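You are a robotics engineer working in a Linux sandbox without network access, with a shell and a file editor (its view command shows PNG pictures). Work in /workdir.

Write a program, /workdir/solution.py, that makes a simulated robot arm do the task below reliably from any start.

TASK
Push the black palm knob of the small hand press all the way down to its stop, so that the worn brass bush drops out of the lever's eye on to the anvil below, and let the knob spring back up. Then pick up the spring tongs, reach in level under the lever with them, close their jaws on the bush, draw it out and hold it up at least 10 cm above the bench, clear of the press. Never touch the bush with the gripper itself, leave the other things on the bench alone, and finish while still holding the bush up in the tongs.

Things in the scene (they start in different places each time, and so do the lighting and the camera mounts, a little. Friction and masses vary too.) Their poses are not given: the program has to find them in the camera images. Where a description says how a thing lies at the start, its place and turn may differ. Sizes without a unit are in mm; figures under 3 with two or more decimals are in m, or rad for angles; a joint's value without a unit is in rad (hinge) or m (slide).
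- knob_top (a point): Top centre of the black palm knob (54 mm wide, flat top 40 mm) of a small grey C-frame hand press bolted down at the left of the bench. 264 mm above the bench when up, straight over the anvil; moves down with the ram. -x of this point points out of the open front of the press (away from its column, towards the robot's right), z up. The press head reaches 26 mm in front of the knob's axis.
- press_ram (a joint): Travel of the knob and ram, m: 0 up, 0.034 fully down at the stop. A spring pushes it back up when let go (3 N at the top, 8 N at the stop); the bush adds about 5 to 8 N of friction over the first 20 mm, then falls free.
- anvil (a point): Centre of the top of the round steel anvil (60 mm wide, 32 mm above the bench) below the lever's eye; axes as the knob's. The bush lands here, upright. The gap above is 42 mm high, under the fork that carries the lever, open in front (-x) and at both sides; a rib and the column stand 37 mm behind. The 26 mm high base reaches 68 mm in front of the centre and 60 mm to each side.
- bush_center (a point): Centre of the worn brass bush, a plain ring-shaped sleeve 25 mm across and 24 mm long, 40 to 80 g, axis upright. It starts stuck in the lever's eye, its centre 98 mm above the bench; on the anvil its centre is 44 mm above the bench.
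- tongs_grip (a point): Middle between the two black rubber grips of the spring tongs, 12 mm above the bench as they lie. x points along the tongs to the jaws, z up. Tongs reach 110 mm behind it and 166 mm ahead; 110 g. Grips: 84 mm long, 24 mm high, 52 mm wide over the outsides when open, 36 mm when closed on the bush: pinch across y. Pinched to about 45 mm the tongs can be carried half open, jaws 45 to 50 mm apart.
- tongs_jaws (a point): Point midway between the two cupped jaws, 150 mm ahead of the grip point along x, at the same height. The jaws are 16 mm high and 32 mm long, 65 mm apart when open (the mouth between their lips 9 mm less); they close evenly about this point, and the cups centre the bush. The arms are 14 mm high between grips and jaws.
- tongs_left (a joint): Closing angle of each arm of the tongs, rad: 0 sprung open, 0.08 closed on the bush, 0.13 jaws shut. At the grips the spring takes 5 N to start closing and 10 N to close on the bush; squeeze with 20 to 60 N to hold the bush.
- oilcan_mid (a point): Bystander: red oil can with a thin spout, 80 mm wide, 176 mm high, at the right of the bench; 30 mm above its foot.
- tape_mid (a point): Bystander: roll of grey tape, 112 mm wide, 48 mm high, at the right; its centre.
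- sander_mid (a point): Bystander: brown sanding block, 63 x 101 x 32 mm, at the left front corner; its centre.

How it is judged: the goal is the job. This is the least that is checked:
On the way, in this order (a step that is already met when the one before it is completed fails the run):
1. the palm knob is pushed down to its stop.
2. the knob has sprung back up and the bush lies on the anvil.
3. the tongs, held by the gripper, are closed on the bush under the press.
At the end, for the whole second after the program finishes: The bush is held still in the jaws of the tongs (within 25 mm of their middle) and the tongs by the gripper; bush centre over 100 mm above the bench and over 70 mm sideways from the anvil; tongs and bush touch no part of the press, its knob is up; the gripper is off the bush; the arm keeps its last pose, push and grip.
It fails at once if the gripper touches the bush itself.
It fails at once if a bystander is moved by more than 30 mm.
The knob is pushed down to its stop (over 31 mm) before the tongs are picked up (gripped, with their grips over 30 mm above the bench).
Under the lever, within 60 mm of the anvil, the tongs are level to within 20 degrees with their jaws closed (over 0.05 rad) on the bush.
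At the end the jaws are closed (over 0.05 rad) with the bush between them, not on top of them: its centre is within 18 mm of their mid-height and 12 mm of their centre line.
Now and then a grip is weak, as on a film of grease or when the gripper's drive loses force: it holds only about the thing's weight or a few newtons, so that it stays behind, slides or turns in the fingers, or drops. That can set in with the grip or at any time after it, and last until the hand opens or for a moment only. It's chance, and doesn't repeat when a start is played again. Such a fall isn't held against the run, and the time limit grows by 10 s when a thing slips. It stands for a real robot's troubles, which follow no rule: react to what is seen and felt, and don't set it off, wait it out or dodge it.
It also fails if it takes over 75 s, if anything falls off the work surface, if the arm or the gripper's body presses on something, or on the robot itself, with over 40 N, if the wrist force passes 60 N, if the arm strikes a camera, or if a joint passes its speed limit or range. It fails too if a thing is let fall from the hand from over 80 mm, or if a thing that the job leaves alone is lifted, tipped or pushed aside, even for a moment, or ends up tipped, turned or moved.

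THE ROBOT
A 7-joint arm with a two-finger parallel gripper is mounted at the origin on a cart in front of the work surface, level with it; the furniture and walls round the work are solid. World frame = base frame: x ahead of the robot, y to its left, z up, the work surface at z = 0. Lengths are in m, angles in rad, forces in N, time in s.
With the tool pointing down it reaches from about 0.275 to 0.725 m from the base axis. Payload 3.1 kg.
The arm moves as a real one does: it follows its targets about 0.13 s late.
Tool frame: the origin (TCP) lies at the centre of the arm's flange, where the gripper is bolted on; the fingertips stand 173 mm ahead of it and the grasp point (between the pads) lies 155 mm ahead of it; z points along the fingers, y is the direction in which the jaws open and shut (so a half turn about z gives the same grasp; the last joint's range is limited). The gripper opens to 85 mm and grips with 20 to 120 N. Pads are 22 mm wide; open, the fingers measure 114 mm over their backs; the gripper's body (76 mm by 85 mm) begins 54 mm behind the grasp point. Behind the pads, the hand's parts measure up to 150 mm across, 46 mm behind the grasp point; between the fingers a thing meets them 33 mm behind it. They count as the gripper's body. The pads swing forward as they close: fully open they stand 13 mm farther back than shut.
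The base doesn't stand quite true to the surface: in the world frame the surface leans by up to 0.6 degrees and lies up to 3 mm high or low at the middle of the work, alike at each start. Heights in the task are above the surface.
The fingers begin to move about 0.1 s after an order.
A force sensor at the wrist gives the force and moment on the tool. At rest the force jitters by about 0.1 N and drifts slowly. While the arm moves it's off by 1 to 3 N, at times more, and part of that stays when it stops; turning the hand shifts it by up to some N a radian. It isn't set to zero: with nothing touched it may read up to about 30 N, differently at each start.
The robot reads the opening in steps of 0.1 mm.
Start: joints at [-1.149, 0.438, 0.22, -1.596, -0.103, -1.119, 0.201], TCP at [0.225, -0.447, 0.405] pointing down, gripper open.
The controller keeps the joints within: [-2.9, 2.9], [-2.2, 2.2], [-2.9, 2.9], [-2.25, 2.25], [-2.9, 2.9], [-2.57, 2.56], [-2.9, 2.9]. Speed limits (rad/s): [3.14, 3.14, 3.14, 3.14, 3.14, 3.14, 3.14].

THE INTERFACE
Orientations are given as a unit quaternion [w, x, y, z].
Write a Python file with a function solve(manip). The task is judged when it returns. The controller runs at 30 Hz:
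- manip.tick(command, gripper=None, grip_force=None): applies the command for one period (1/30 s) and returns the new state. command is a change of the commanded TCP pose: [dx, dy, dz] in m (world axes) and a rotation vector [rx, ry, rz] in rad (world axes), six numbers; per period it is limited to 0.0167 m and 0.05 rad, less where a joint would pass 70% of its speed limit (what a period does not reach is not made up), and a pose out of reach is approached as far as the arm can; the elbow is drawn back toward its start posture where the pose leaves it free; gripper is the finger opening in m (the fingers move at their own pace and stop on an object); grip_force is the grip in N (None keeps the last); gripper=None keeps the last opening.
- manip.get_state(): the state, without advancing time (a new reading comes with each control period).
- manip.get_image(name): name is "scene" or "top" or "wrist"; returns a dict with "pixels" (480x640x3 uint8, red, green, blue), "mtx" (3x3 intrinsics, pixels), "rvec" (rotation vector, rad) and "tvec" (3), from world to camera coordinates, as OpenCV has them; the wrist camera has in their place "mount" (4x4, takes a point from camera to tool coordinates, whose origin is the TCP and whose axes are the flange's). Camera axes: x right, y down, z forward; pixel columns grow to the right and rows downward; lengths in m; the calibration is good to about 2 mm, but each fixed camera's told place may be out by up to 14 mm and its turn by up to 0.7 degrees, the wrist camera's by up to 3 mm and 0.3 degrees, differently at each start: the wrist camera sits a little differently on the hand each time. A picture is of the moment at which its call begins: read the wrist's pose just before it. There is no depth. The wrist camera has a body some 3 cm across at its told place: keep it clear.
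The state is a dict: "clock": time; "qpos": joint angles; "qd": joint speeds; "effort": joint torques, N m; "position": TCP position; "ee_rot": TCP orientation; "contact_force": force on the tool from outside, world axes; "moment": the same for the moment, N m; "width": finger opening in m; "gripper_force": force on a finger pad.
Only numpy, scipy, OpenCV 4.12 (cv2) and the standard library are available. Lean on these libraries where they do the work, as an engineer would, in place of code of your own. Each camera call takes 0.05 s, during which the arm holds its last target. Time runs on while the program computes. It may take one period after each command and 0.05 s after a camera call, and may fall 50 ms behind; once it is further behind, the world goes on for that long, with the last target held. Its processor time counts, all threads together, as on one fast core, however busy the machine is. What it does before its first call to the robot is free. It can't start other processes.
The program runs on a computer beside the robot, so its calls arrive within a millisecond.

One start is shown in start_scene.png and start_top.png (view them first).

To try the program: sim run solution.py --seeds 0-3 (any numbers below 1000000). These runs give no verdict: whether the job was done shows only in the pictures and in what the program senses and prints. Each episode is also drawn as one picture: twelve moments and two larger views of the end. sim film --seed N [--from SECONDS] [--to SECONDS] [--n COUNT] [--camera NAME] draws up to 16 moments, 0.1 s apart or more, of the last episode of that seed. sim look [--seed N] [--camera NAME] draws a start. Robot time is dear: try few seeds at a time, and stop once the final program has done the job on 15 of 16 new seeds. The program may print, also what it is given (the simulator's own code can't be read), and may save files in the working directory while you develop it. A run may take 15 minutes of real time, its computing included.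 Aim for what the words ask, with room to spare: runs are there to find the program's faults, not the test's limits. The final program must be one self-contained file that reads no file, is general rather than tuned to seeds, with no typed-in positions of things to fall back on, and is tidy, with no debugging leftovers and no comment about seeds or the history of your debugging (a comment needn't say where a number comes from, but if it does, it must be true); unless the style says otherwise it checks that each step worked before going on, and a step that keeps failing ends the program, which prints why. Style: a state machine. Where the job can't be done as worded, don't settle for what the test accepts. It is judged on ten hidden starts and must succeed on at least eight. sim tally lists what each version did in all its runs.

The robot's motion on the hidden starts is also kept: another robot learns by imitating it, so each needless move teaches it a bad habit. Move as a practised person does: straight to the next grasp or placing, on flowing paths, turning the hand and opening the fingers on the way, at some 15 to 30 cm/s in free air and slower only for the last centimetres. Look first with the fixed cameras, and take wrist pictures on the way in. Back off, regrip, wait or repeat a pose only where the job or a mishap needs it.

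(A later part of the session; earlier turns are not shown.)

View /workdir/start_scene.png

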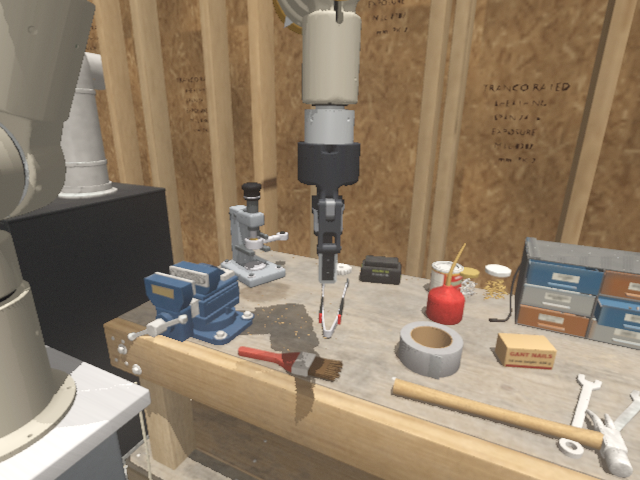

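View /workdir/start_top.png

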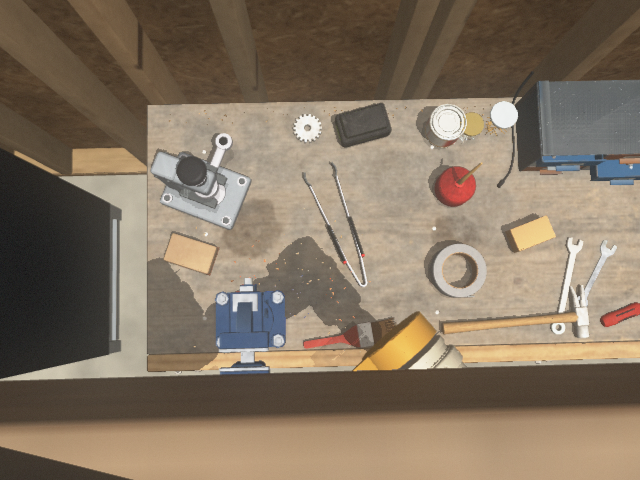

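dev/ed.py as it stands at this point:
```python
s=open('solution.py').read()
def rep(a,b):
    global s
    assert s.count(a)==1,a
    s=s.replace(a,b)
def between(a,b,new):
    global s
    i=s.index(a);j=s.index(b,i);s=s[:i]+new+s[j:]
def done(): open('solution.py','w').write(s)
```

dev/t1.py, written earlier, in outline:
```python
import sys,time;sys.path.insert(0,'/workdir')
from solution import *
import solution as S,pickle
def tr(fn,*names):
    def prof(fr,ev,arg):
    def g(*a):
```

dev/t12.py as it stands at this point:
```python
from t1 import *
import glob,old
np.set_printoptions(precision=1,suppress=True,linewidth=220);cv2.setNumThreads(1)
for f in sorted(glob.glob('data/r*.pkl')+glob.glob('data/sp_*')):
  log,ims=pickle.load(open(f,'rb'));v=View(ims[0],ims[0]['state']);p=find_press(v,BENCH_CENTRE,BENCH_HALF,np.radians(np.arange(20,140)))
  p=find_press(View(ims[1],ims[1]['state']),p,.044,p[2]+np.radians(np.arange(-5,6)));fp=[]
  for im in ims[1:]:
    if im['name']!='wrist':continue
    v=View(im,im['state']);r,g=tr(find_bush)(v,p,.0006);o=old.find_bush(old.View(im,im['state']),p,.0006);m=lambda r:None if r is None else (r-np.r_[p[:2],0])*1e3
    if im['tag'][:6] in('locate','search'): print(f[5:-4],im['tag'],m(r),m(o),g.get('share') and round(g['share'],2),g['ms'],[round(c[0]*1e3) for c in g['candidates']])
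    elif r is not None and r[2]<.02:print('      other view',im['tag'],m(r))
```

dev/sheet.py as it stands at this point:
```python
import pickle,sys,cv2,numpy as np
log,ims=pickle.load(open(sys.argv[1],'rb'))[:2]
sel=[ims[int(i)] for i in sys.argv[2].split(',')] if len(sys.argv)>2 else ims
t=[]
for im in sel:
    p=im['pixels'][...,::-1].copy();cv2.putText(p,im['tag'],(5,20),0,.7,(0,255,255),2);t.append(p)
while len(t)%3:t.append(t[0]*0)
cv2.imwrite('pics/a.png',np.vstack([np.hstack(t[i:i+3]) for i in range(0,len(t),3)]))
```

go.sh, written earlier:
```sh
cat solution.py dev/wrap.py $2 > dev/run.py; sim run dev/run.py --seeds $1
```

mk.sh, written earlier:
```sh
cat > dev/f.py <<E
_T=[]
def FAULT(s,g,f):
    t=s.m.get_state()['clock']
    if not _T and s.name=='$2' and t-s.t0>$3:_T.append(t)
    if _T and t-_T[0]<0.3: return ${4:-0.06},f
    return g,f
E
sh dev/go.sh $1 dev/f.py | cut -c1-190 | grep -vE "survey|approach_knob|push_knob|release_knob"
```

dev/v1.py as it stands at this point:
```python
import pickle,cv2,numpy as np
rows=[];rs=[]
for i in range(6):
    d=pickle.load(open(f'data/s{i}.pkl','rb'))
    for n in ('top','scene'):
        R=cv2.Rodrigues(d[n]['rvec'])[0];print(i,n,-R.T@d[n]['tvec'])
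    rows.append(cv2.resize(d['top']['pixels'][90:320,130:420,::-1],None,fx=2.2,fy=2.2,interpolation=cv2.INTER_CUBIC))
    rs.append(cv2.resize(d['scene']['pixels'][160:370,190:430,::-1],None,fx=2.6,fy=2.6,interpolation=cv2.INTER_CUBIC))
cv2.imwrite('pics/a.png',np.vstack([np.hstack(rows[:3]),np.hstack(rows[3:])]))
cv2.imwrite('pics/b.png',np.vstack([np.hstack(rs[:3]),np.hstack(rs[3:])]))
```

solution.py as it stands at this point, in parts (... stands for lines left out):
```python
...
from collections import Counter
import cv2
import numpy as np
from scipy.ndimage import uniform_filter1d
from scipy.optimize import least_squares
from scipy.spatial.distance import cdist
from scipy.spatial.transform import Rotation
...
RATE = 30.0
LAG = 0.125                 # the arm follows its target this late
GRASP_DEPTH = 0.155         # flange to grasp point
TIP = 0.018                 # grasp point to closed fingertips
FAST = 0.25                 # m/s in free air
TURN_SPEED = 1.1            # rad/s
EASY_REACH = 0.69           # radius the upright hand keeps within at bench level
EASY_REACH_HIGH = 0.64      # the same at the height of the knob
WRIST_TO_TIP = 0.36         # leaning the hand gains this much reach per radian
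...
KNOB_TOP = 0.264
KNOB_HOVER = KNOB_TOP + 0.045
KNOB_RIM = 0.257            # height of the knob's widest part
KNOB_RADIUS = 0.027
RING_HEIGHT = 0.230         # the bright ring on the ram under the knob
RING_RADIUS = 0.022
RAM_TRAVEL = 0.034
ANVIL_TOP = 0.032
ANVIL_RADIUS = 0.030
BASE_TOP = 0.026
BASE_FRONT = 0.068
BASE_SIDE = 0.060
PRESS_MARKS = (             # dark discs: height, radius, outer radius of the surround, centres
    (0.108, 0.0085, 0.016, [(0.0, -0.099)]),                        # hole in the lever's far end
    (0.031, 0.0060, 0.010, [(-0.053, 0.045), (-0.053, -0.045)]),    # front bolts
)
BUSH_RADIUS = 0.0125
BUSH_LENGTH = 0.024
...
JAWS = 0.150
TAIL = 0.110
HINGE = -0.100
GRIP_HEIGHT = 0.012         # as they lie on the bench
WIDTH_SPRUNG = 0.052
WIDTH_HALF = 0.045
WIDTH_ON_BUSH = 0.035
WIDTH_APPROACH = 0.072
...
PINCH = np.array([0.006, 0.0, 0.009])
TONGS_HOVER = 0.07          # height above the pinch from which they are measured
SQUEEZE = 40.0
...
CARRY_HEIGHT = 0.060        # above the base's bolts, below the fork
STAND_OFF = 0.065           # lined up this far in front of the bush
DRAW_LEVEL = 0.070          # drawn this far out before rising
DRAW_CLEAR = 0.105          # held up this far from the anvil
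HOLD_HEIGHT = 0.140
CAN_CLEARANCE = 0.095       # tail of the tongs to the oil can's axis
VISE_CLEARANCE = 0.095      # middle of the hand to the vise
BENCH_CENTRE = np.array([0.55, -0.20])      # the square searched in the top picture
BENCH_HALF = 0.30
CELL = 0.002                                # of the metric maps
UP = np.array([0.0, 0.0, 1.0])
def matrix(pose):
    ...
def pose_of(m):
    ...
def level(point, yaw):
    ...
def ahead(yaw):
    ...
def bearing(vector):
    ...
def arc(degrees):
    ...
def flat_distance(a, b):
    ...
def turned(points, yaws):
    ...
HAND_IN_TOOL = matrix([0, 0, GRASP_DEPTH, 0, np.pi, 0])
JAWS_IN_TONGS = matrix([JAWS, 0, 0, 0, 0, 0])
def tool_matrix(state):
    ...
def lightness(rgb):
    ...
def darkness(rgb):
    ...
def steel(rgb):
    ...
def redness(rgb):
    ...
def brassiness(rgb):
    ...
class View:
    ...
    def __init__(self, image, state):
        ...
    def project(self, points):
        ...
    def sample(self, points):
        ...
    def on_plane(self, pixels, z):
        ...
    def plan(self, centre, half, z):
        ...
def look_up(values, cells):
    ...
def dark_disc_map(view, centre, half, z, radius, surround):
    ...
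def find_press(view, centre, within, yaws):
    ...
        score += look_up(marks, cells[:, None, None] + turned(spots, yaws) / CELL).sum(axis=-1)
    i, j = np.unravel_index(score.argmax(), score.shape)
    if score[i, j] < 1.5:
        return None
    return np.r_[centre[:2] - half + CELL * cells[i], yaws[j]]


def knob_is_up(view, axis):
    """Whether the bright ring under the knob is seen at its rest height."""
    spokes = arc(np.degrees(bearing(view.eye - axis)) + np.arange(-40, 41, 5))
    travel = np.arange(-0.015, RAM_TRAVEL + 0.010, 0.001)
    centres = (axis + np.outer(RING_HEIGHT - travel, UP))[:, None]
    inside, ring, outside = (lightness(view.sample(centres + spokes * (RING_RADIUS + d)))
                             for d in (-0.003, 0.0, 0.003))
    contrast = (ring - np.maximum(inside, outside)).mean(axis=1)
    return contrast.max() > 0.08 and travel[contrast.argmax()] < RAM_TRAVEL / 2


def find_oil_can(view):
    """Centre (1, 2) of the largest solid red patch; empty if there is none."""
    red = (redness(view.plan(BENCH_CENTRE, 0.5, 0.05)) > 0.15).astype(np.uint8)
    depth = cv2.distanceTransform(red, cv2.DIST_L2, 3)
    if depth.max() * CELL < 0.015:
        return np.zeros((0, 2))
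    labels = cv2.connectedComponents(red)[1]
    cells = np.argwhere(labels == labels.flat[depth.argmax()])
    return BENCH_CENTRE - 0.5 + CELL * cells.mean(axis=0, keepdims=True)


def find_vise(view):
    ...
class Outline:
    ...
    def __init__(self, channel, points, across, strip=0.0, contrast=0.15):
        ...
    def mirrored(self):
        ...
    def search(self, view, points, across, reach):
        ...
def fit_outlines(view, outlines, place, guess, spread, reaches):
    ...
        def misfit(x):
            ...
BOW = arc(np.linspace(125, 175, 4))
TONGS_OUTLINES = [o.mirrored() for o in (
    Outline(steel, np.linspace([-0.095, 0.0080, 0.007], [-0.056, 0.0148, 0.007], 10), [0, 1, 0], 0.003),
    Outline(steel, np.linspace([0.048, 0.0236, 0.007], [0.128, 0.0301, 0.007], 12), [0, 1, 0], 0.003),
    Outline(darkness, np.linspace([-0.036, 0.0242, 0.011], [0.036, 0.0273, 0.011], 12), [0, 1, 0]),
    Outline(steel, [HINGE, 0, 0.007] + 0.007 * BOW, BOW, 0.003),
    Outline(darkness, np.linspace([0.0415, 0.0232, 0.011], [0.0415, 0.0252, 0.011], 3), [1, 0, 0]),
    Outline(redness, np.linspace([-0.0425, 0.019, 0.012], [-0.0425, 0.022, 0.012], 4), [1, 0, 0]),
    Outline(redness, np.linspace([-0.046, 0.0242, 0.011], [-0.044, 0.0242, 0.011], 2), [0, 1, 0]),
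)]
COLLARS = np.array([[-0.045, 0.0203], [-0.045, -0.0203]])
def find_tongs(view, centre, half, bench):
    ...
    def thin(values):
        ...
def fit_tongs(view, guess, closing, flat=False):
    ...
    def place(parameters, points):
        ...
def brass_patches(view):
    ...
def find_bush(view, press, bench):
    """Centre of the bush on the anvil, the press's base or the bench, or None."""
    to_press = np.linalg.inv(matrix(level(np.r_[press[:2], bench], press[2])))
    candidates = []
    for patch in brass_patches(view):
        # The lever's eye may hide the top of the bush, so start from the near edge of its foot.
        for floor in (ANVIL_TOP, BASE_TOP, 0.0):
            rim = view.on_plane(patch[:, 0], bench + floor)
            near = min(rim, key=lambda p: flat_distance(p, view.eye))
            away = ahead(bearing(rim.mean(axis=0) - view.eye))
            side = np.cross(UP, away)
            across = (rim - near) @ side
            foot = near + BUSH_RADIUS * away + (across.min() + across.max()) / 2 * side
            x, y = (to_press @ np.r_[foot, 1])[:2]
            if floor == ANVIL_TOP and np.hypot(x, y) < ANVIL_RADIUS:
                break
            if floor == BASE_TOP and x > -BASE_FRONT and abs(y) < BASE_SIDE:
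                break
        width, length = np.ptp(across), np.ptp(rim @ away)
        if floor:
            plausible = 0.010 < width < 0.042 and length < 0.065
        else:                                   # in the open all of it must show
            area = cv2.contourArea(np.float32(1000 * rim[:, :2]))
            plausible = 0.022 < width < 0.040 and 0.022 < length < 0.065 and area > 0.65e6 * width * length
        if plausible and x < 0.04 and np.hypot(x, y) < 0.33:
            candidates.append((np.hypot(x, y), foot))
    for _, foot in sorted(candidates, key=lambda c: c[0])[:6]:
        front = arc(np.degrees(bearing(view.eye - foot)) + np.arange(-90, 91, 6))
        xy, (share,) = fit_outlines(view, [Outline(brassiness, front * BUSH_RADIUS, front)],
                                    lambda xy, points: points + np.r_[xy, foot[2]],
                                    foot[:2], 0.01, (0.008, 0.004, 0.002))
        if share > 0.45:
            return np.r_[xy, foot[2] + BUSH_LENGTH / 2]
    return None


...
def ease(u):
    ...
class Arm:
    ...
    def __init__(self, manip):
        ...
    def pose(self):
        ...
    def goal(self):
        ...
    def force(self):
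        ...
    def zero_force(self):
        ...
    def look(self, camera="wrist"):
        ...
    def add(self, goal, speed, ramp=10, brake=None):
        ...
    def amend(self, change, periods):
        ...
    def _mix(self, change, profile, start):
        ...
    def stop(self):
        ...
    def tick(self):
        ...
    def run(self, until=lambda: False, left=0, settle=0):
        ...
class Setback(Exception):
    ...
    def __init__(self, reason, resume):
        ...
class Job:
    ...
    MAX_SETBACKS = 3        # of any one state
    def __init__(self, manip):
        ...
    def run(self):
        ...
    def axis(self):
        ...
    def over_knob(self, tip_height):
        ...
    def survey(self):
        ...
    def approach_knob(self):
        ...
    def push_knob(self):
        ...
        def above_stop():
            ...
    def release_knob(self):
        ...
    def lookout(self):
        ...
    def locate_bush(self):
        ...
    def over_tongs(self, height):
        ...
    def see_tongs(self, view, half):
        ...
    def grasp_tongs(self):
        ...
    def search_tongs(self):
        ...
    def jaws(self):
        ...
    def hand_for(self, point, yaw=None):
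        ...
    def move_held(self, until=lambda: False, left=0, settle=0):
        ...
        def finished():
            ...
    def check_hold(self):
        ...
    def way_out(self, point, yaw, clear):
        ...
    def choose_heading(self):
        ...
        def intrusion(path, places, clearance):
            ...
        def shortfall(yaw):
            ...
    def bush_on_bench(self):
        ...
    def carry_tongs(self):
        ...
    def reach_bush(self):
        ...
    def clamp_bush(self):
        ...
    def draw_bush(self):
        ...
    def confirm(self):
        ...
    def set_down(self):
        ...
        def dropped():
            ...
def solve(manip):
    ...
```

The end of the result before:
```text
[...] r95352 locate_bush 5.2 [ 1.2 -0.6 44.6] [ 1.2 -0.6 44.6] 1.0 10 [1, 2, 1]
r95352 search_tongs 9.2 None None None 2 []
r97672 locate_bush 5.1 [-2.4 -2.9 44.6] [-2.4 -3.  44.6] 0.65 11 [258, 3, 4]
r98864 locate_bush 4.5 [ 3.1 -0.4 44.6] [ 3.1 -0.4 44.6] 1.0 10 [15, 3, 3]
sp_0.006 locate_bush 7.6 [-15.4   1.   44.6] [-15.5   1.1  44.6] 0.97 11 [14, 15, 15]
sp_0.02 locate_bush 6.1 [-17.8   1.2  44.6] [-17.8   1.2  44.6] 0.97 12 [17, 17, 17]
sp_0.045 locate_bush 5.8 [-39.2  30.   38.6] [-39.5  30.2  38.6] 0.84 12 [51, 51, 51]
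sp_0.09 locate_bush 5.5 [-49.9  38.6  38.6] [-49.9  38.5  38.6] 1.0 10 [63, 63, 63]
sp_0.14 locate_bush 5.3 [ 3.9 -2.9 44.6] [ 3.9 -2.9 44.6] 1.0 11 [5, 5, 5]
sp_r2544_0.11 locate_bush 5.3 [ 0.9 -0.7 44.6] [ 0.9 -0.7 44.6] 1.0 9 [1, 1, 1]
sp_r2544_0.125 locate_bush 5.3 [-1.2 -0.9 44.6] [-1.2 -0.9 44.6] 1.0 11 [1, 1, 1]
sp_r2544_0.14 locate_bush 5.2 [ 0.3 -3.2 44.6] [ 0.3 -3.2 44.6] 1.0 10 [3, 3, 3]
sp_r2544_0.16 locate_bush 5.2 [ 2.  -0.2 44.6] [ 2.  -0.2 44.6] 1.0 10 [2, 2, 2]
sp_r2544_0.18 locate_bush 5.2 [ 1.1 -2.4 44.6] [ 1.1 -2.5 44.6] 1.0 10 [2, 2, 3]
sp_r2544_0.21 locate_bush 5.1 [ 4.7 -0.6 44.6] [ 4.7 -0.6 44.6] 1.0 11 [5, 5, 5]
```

```bash
cd /workdir; cat > dev/p.py <<'E'
from ed import *
rep('if plausible and x < 0.04 and np.hypot(x, y) < 0.33:','if plausible and x < 0.04 and np.hypot(x, y) < 0.33 and np.hypot(*foot[:2]) < EASY_REACH + JAWS:')
done()
E
python dev/p.py; sim run solution.py --seeds 113; sh dev/mk.sh 10 draw_bush 0.85 0.044
```

```text
seed 113: ran (13.45 s)
  peaks (forces smoothed over 0.04 s; joint_speed as a share of its limit): {'wrist_N': 24.34, 'joint_speed': 0.25}
  printed:
    Done: the bush is held up in the tongs.
seed 113 drawn, picture: /workdir/pics/film_71_113.png
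1 run
seed 10: ran (22.83 s)
  peaks (forces smoothed over 0.04 s; joint_speed as a share of its limit): {'wrist_N': 19.32, 'joint_speed': 0.25}
  printed:
     4.35 locate_bush F3 w67.7 | find_bush [618.3 -34.8  44.8]
     4.97 grasp_tongs F18 w45.7 | fit_tongs [ 484.  -328.2   10.    -0.     0.    27. ]
     6.98 carry_tongs F20 w45.2 | fit_tongs held [ -6.2  -2.2 -11.   -0.   -0.5  -0.7] | fit_tongs held [ -6.2  -2.2 -10.9  -0.1  -0.5  -0.7]
     8.08 reach_bush F3 w45.2 | fit_tongs held [ -6.2  -2.1 -11.   -0.   -0.5  -0.6]
     9.20 clamp_bush F0 w33.7
     9.50 draw_bush F3 w42.0 | fit_tongs held [ -6.3  -2.3 -12.9   0.1  -0.1  -0.8]
    draw_bush: the grip gave way; next: set_down.
    10.55 set_down F2 w45.0
    12.38 search_tongs F3 w71.9 | find_bush None | find_bush None | find_bush [ 545.3 -139.7   12.8] | fit_tongs [ 486.3 -327.6    6.1   -0.1    1.4   26.6] | fit_tongs [ 486.5 -327.5    9.7
    15.67 grasp_tongs F15 w45.6 | fit_tongs [ 485.3 -329.8   10.    -0.2    0.4   26.6] | fit_tongs [ 485.2 -329.8   10.2   -0.     0.    26.6]
    18.02 carry_tongs F19 w45.2 | fit_tongs held [ -4.7  -2.2 -11.6   0.1  -0.4  -0.6] | fit_tongs held [ -4.7  -2.1 -11.5   0.1  -0.3  -0.7]
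    18.88 reach_bush F2 w45.2 | fit_tongs held [ -4.9  -2.1 -11.2   0.   -0.2  -0.6]
    19.73 clamp_bush F1 w36.3
    20.00 draw_bush F3 w36.2 | fit_tongs held [ -4.7  -2.2 -13.4   0.2  -0.6  -0.7]
    21.22 confirm F2 w36.2 | fit_tongs held [ -4.9  -2.3 -12.9   0.   -0.2  -0.8] | fit_tongs held [ -4.7  -2.3 -13.4   0.2  -0.3  -0.8]
    Done: the bush is held up in the tongs.
    bench 0.8 heading 51 jaws [ 542.9 -140.6  139.     0.2   -0.2   50.3] q7max 2.34 q4max -1.07 trim [-0.2 -1.7  1.7  0.   0.4  0.1]
    r34324
seed 10 drawn, picture: /workdir/pics/film_72_10.png
1 run
```

```bash
cd /workdir; cat > dev/t13.py <<'E'
from t1 import *
log,ims=pickle.load(open('data/r34324.pkl','rb'));o=[]
for im in ims:
    if im['tag'][:6]=='search':
        v=View(im,im['state']);r,g=tr(find_bush)(v,np.array([.618,-.032,1.187]),.0008);print(r,g['candidates'],g.get('share'))
        p=v.pixels[...,::-1].copy();cv2.polylines(p,list(brass_patches(v)),1,(0,255,0));o.append(p)
cv2.imwrite('pics/a.png',np.hstack(o))
E
python dev/t13.py
```

View /workdir/pics/a.png

```text
None [(np.float64(0.1569009047100341), array([ 0.4967, -0.1315,  0.0008]))] 0.12903225806451613
None [(np.float64(0.16560718079152467), array([0.4693, 0.0408, 0.0008]))] 0.25806451612903225
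[ 0.5453 -0.1397  0.0128] [(np.float64(0.13090264219902686), array([ 0.547 , -0.142 ,  0.0008])), (np.float64(0.131001810914638), array([ 0.5469, -0.142 ,  0.0008])), (np.float64(0.14415138221858548), array([ 0.5425, -0.1548,  0.0008]))] 0.8064516129032258
```

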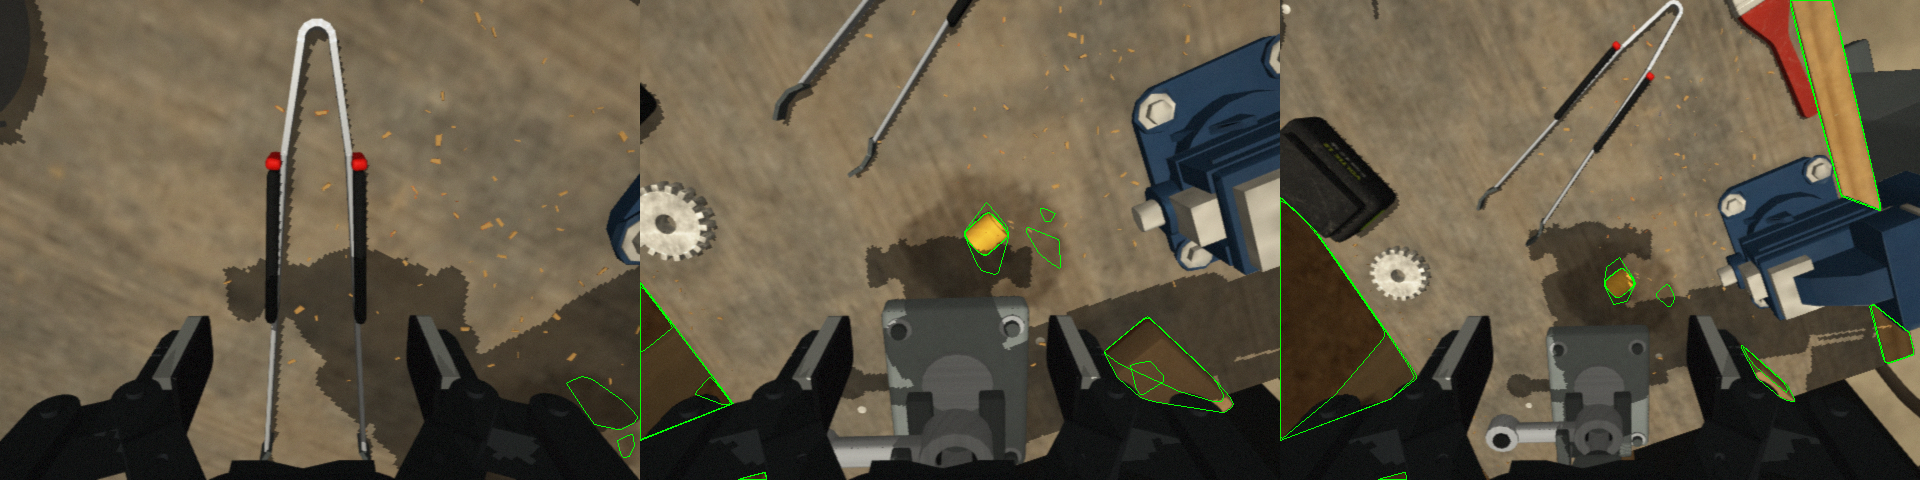

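```bash
cd /workdir; cat > dev/p.py <<'E'
from ed import *
rep('''            area = cv2.contourArea(np.float32(1000 * rim[:, :2]))
''','''            area = cv2.contourArea(np.float32(rim[:, :2]))
''')
rep('and area > 0.65e6 * width * length','and area > np.pi * BUSH_RADIUS ** 2')
done()
E
python dev/p.py; python dev/t13.py | cut -c1-40; OPENBLAS_NUM_THREADS=1 python dev/t12.py | grep -E "search|other|None|r81423"; python -m pyflakes solution.py 2>&1 | head; awk 'length>112' solution.py
```

```bash
cd /workdir; sim run solution.py --seeds 200-207 | grep -v drawn
```

```text
None [(np.float64(0.1569009047100341), a
[ 0.5452 -0.1411  0.0128] [(np.float64(0
[ 0.5453 -0.1397  0.0128] [(np.float64(0
r33853 search_tongs 13.9 [   4.3 -118.5   12.6] [   4.1 -118.5   12.6] 0.68 11 [119, 119, 119]
r33853 search_tongs 15.0 [   4.3 -117.5   12.6] [   4.3 -117.5   12.6] 0.94 11 [116, 116, 117]
r34324 search_tongs 13.3 None None 0.13 7 [157]
r34324 search_tongs 14.5 [ -72.8 -109.    12.6] [ -72.8 -109.    12.6] 0.9 9 [132, 166, 132, 140]
r34324 search_tongs 15.6 [ -72.7 -107.7   12.6] [ -72.7 -107.7   12.6] 0.81 9 [131, 131, 144]
r37331 search_tongs 12.1 [ -2.9 -25.   44.6] [ -3.4 -26.6  44.6] 0.55 10 [12, 26, 26]
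r72572 search_tongs 9.9 None None None 4 []
r72572 search_tongs 10.7 [-1.1  1.1 44.6] [-1.1  1.1 44.6] 1.0 8 [1, 1, 1, 156]
r81423 locate_bush 5.2 [ 4.9 12.2 44.6] [-179.5    7.1   12.6] 1.0 8 [14, 13, 13]
r95352 search_tongs 9.2 None None None 1 []
```

```text
seed 200: ran (13.08 s)
  peaks (forces smoothed over 0.04 s; joint_speed as a share of its limit): {'wrist_N': 17.71, 'joint_speed': 0.29}
  printed:
    Done: the bush is held up in the tongs.
seed 201: ran (12.52 s)
  peaks (forces smoothed over 0.04 s; joint_speed as a share of its limit): {'wrist_N': 21.57, 'joint_speed': 0.26}
  printed:
    Done: the bush is held up in the tongs.
seed 202: ran (12.12 s)
  peaks (forces smoothed over 0.04 s; joint_speed as a share of its limit): {'wrist_N': 24.2, 'joint_speed': 0.3}
  printed:
    Done: the bush is held up in the tongs.
seed 203: ran (13.32 s)
  peaks (forces smoothed over 0.04 s; joint_speed as a share of its limit): {'wrist_N': 24.56, 'joint_speed': 0.28}
  printed:
    Done: the bush is held up in the tongs.
seed 204: ran (13.35 s)
  peaks (forces smoothed over 0.04 s; joint_speed as a share of its limit): {'wrist_N': 19.45, 'joint_speed': 0.29}
  printed:
    Done: the bush is held up in the tongs.
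seed 205: ran (12.55 s)
  peaks (forces smoothed over 0.04 s; joint_speed as a share of its limit): {'wrist_N': 22.2, 'joint_speed': 0.24}
  printed:
    Done: the bush is held up in the tongs.
seed 206: ran (12.72 s)
  peaks (forces smoothed over 0.04 s; joint_speed as a share of its limit): {'wrist_N': 23.03, 'joint_speed': 0.26}
  printed:
    Done: the bush is held up in the tongs.
seed 207: ran (12.42 s)
  peaks (forces smoothed over 0.04 s; joint_speed as a share of its limit): {'wrist_N': 24.39, 'joint_speed': 0.24}
  printed:
    Done: the bush is held up in the tongs.
8 run
```

```bash
cd /workdir; sim run solution.py --seeds 208-215 | grep -v drawn; sim tally | tail -25; for s in $(seq 200 215); do sim film --seed $s --from 11.5 --to 30 --n 2 --camera scene; done | tail -3
```

```text
seed 208: ran (12.78 s)
  peaks (forces smoothed over 0.04 s; joint_speed as a share of its limit): {'wrist_N': 22.89, 'joint_speed': 0.26}
  printed:
    Done: the bush is held up in the tongs.
seed 209: ran (13.12 s)
  peaks (forces smoothed over 0.04 s; joint_speed as a share of its limit): {'wrist_N': 22.57, 'joint_speed': 0.25}
  printed:
    Done: the bush is held up in the tongs.
seed 210: ran (11.92 s)
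  peaks (forces smoothed over 0.04 s; joint_speed as a share of its limit): {'wrist_N': 20.88, 'joint_speed': 0.21}
  printed:
    Done: the bush is held up in the tongs.
seed 211: ran (13.08 s)
  peaks (forces smoothed over 0.04 s; joint_speed as a share of its limit): {'wrist_N': 24.76, 'joint_speed': 0.28}
  printed:
    Done: the bush is held up in the tongs.
seed 212: ran (14.82 s)
  peaks (forces smoothed over 0.04 s; joint_speed as a share of its limit): {'wrist_N': 21.94, 'joint_speed': 0.29}
  printed:
    release_knob: the knob has not sprung back; next: approach_knob.
    Done: the bush is held up in the tongs.
seed 213: ran (12.12 s)
  peaks (forces smoothed over 0.04 s; joint_speed as a share of its limit): {'wrist_N': 20.21, 'joint_speed': 0.25}
  printed:
    Done: the bush is held up in the tongs.
seed 214: ran (12.85 s)
  peaks (forces smoothed over 0.04 s; joint_speed as a share of its limit): {'wrist_N': 24.25, 'joint_speed': 0.27}
  printed:
    Done: the bush is held up in the tongs.
seed 215: ran (12.92 s)
  peaks (forces smoothed over 0.04 s; joint_speed as a share of its limit): {'wrist_N': 25.05, 'joint_speed': 0.26}
  printed:
    Done: the bush is held up in the tongs.
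8 run
versions 1-23: 43 runs
version 24, dev/run.py: 4 runs, on seeds 11,13-15; peak wrist force 22 N, highest fall 25 mm, largest shift of a thing to be left alone 0 mm
version 25, dev/run.py: 1 runs, on seeds 10; peak wrist force 40 N, highest fall 71 mm, largest shift of a thing to be left alone 0 mm
version 26, dev/run.py: 1 runs, on seeds 16; peak wrist force 22 N, highest fall 48 mm, largest shift of a thing to be left alone 0 mm
version 27, dev/run.py: 1 runs, on seeds 17; peak wrist force 24 N, highest fall 26 mm, largest shift of a thing to be left alone 0 mm
version 28, dev/run.py: 1 runs, on seeds 18; peak wrist force 23 N, highest fall 60 mm, largest shift of a thing to be left alone 0 mm
version 29, dev/run.py: 1 runs, on seeds 10; peak wrist force 19 N, highest fall 81 mm, largest shift of a thing to be left alone 0 mm
version 30, dev/run.py: 1 runs, on seeds 17; peak wrist force 24 N, highest fall 27 mm, largest shift of a thing to be left alone 0 mm
version 31, solution.py: 16 runs, on seeds 100-115; peak wrist force 43 N, highest fall 23 mm, largest shift of a thing to be left alone 0 mm
version 32, dev/run.py: 1 runs, on seeds 113; peak wrist force 24 N, highest fall 16 mm, largest shift of a thing to be left alone 0 mm
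version 33, solution.py: 1 runs, on seeds 113; peak wrist force 24 N, highest fall 16 mm, largest shift of a thing to be left alone 0 mm
version 34, dev/run.py: 1 runs, on seeds 10; peak wrist force 19 N, highest fall 51 mm, largest shift of a thing to be left alone 0 mm
version 35, solution.py as it stands: 16 runs, on seeds 200-215; peak wrist force 25 N, highest fall 25 mm, largest shift of a thing to be left alone 0 mm
picture: /workdir/pics/part_16_213.png
picture: /workdir/pics/part_17_214.png
picture: /workdir/pics/part_18_215.png
```

```bash
cd /workdir; python - <<'E'
import cv2,glob,numpy as np
o=[]
for s in range(200,216):
    im=cv2.imread(glob.glob(f'pics/part_*_{s}.png')[0]);h,w=im.shape[:2]
    if s==200:print(im.shape)
    t=im[:,w//2:];H,W=t.shape[:2];c=cv2.resize(t[int(H*.33):int(H*.68),int(W*.3):int(W*.72)],(480,300),interpolation=cv2.INTER_CUBIC);cv2.putText(c,str(s),(5,20),0,.7,(0,255,255),2);o.append(c)
cv2.imwrite('pics/b.png',np.vstack([np.hstack(o[i:i+4]) for i in range(0,16,4)]))
E
printf "def locate_bush(s): return None\nJob.locate_bush=locate_bush\n" > dev/f.py; sh dev/go.sh 212 dev/f.py > dev/out.txt; cat dev/out.txt; f=$(grep -oE "^ +r[0-9]+" dev/out.txt | tr -d ' '); python dev/sheet.py data/$f.pkl 1,2,4
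```

View /workdir/pics/b.png

View /workdir/pics/a.png

```text
(450, 1200, 3)
seed 212: ran (7.8 s)
  peaks (forces smoothed over 0.04 s; joint_speed as a share of its limit): {'wrist_N': 21.94, 'joint_speed': 0.22}
  printed:
     0.00 survey F0 w85.4 | find_press [ 644. -180.   77.] | find_oil_can [[ 630.9 -536. ]]
     0.05 approach_knob F3 w0.0 | find_press [ 644. -172.   78.]
     2.03 push_knob F15 w0.0
     3.40 release_knob F22 w0.0 | knob_is_up False
    release_knob: the knob has not sprung back; next: approach_knob.
     4.12 approach_knob F1 w0.0 | find_press [ 640. -176.   77.]
     4.20 push_knob F15 w-0.0
     5.73 release_knob F20 w0.0 | knob_is_up True
     6.45 locate_bush F0 w0.0
    Done: the bush is held up in the tongs.
    bench 0.8 heading None jaws False q7max 1.27 q4max -0.92 trim [ 0.9 -2.3  1.3  0.   0.4  0.1]
    r11002
seed 212 drawn, picture: /workdir/pics/film_89_212.png
1 run
```

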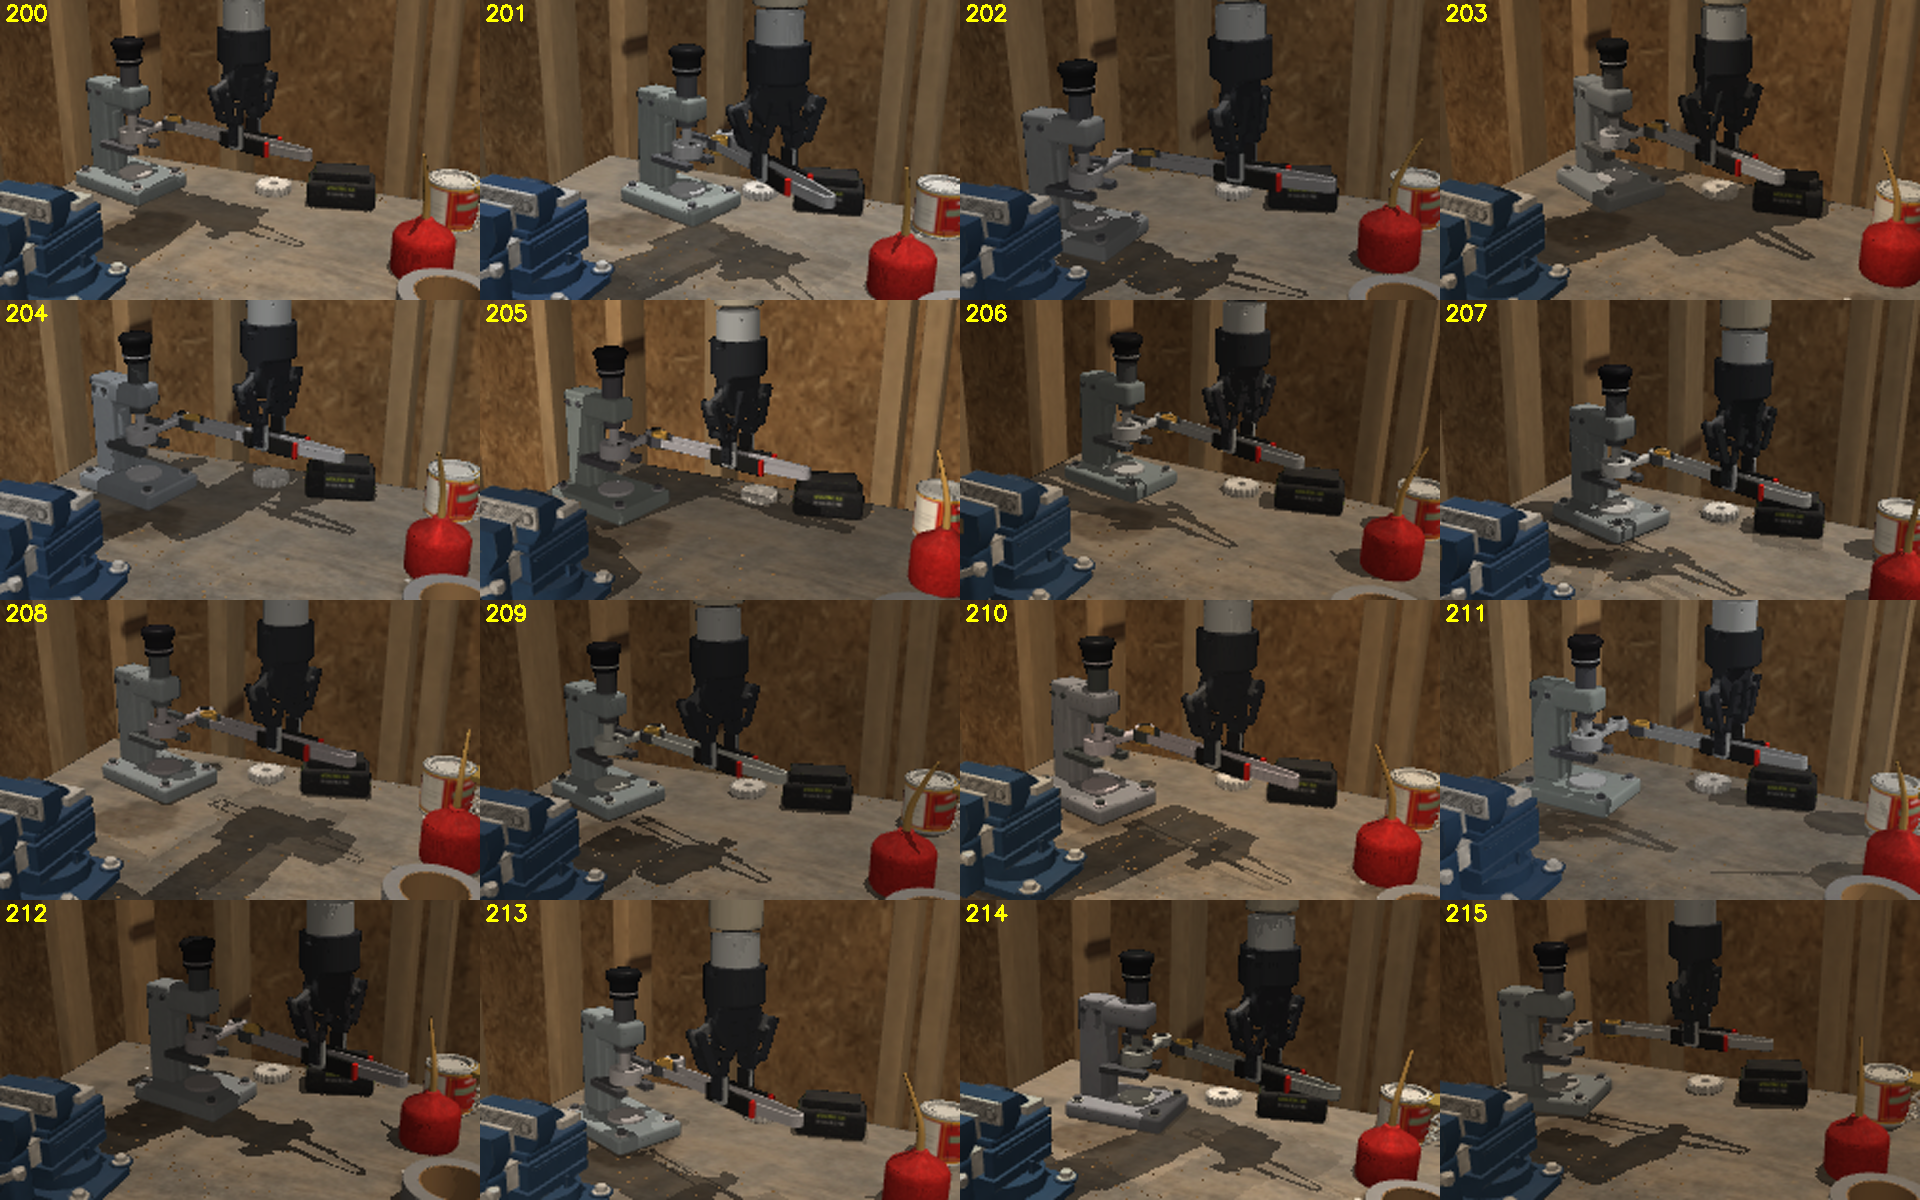

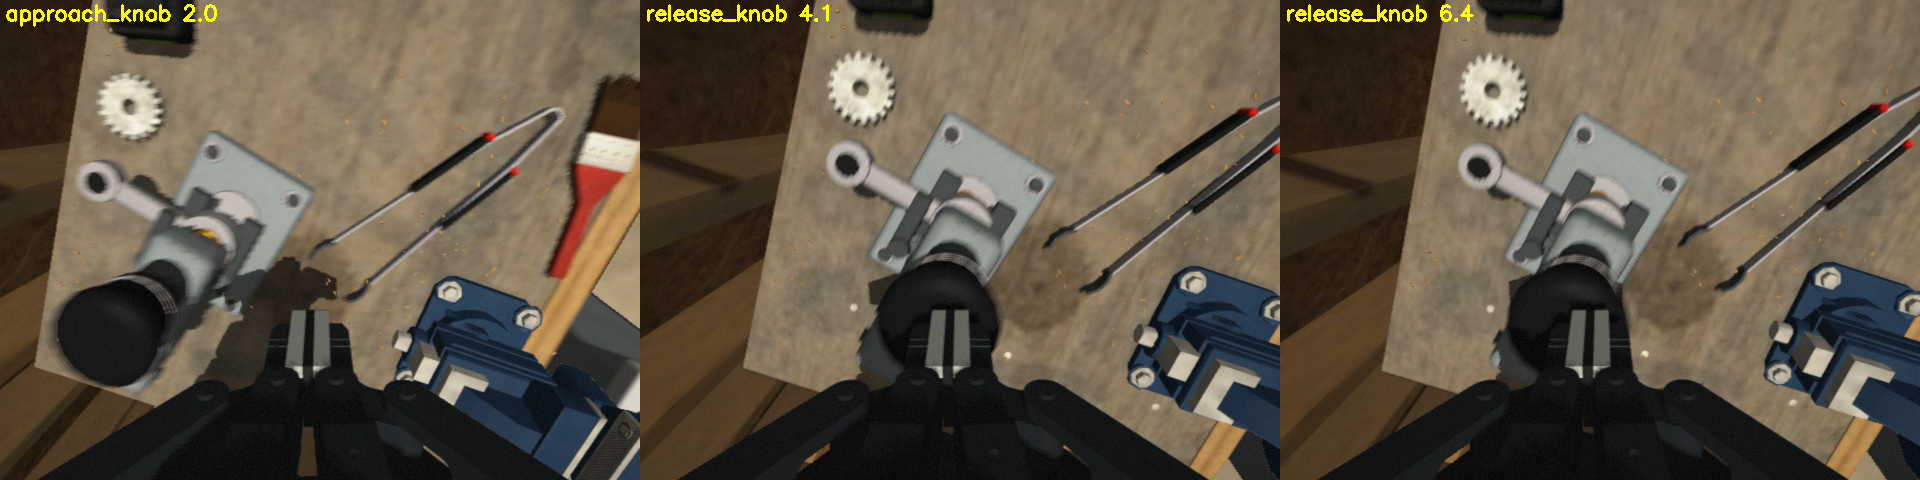

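```bash
cd /workdir; cat > dev/t14.py <<'E'
from t1 import *
np.set_printoptions(precision=2,suppress=True,linewidth=200)
log,ims=pickle.load(open('data/r11002.pkl','rb'))
for i in (2,3,4):
  for ax in([.644,-.172,.0008],[.640,-.176,.0008]):
    r,g=tr(knob_is_up)(View(ims[i],ims[i]['state']),np.array(ax));print(ims[i]['tag'],ax,r,g['contrast'].max(),g['travel'][g['contrast'].argmax()])
E
python dev/t14.py
```

```text
release_knob 4.1 [0.644, -0.172, 0.0008] False 0.050623447 0.010000000000000023
release_knob 4.1 [0.64, -0.176, 0.0008] True 0.49041435 0.0010000000000000148
approach_knob 4.2 [0.644, -0.172, 0.0008] False -0.05305663 0.00700000000000002
approach_knob 4.2 [0.64, -0.176, 0.0008] True 0.10798844 0.0020000000000000157
release_knob 6.4 [0.644, -0.172, 0.0008] True 0.0864134 0.010000000000000023
release_knob 6.4 [0.64, -0.176, 0.0008] True 0.5081855 0.0010000000000000148
```

```bash
cd /workdir; cat > dev/p.py <<'E'
from ed import *
between('def knob_is_up','def find_oil_can','''def knob_is_up(view, axis):
    """Whether the bright ring under the knob is seen at its rest height."""
    towards = bearing(view.eye - axis)
    spokes = arc(np.degrees(towards) + np.arange(-40, 41, 5))
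    travel = np.arange(-0.015, RAM_TRAVEL + 0.010, 0.001)
    for aside in (0.0, -0.003, 0.003, -0.006, 0.006):       # the axis is known to a few mm
        centres = (axis + aside * ahead(towards + np.pi / 2) + np.outer(RING_HEIGHT - travel, UP))[:, None]
        inside, ring, outside = (lightness(view.sample(centres + spokes * (RING_RADIUS + d)))
                                 for d in (-0.003, 0.0, 0.003))
        contrast = (ring - np.maximum(inside, outside)).mean(axis=1)
        if contrast.max() > 0.08 and travel[contrast.argmax()] < RAM_TRAVEL / 2:
            return True
    return False


''')
done()
E
python dev/p.py; python dev/t14.py; sim run solution.py --seeds 212,300-303 | grep -v drawn; sim tally | tail -1; grep -nE "seed|open\(|pickle" solution.py
```

```text
release_knob 4.1 [0.644, -0.172, 0.0008] True 0.34072003 0.011000000000000024
release_knob 4.1 [0.64, -0.176, 0.0008] True 0.49041435 0.0010000000000000148
approach_knob 4.2 [0.644, -0.172, 0.0008] True 0.19418462 0.013000000000000025
approach_knob 4.2 [0.64, -0.176, 0.0008] True 0.10798844 0.0020000000000000157
release_knob 6.4 [0.644, -0.172, 0.0008] True 0.0864134 0.010000000000000023
release_knob 6.4 [0.64, -0.176, 0.0008] True 0.5081855 0.0010000000000000148
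seed 212: ran (12.42 s)
  peaks (forces smoothed over 0.04 s; joint_speed as a share of its limit): {'wrist_N': 21.94, 'joint_speed': 0.3}
  printed:
    Done: the bush is held up in the tongs.
seed 300: ran (12.85 s)
  peaks (forces smoothed over 0.04 s; joint_speed as a share of its limit): {'wrist_N': 18.11, 'joint_speed': 0.27}
  printed:
    Done: the bush is held up in the tongs.
seed 301: ran (13.35 s)
  peaks (forces smoothed over 0.04 s; joint_speed as a share of its limit): {'wrist_N': 25.99, 'joint_speed': 0.25}
  printed:
    Done: the bush is held up in the tongs.
seed 302: ran (12.85 s)
  peaks (forces smoothed over 0.04 s; joint_speed as a share of its limit): {'wrist_N': 22.28, 'joint_speed': 0.25}
  printed:
    Done: the bush is held up in the tongs.
seed 303: ran (12.22 s)
  peaks (forces smoothed over 0.04 s; joint_speed as a share of its limit): {'wrist_N': 22.63, 'joint_speed': 0.27}
  printed:
    Done: the bush is held up in the tongs.
5 run
version 37, solution.py as it stands: 5 runs, on seeds 212,300-303; peak wrist force 26 N, highest fall 24 mm, largest shift of a thing to be left alone 0 mm
```

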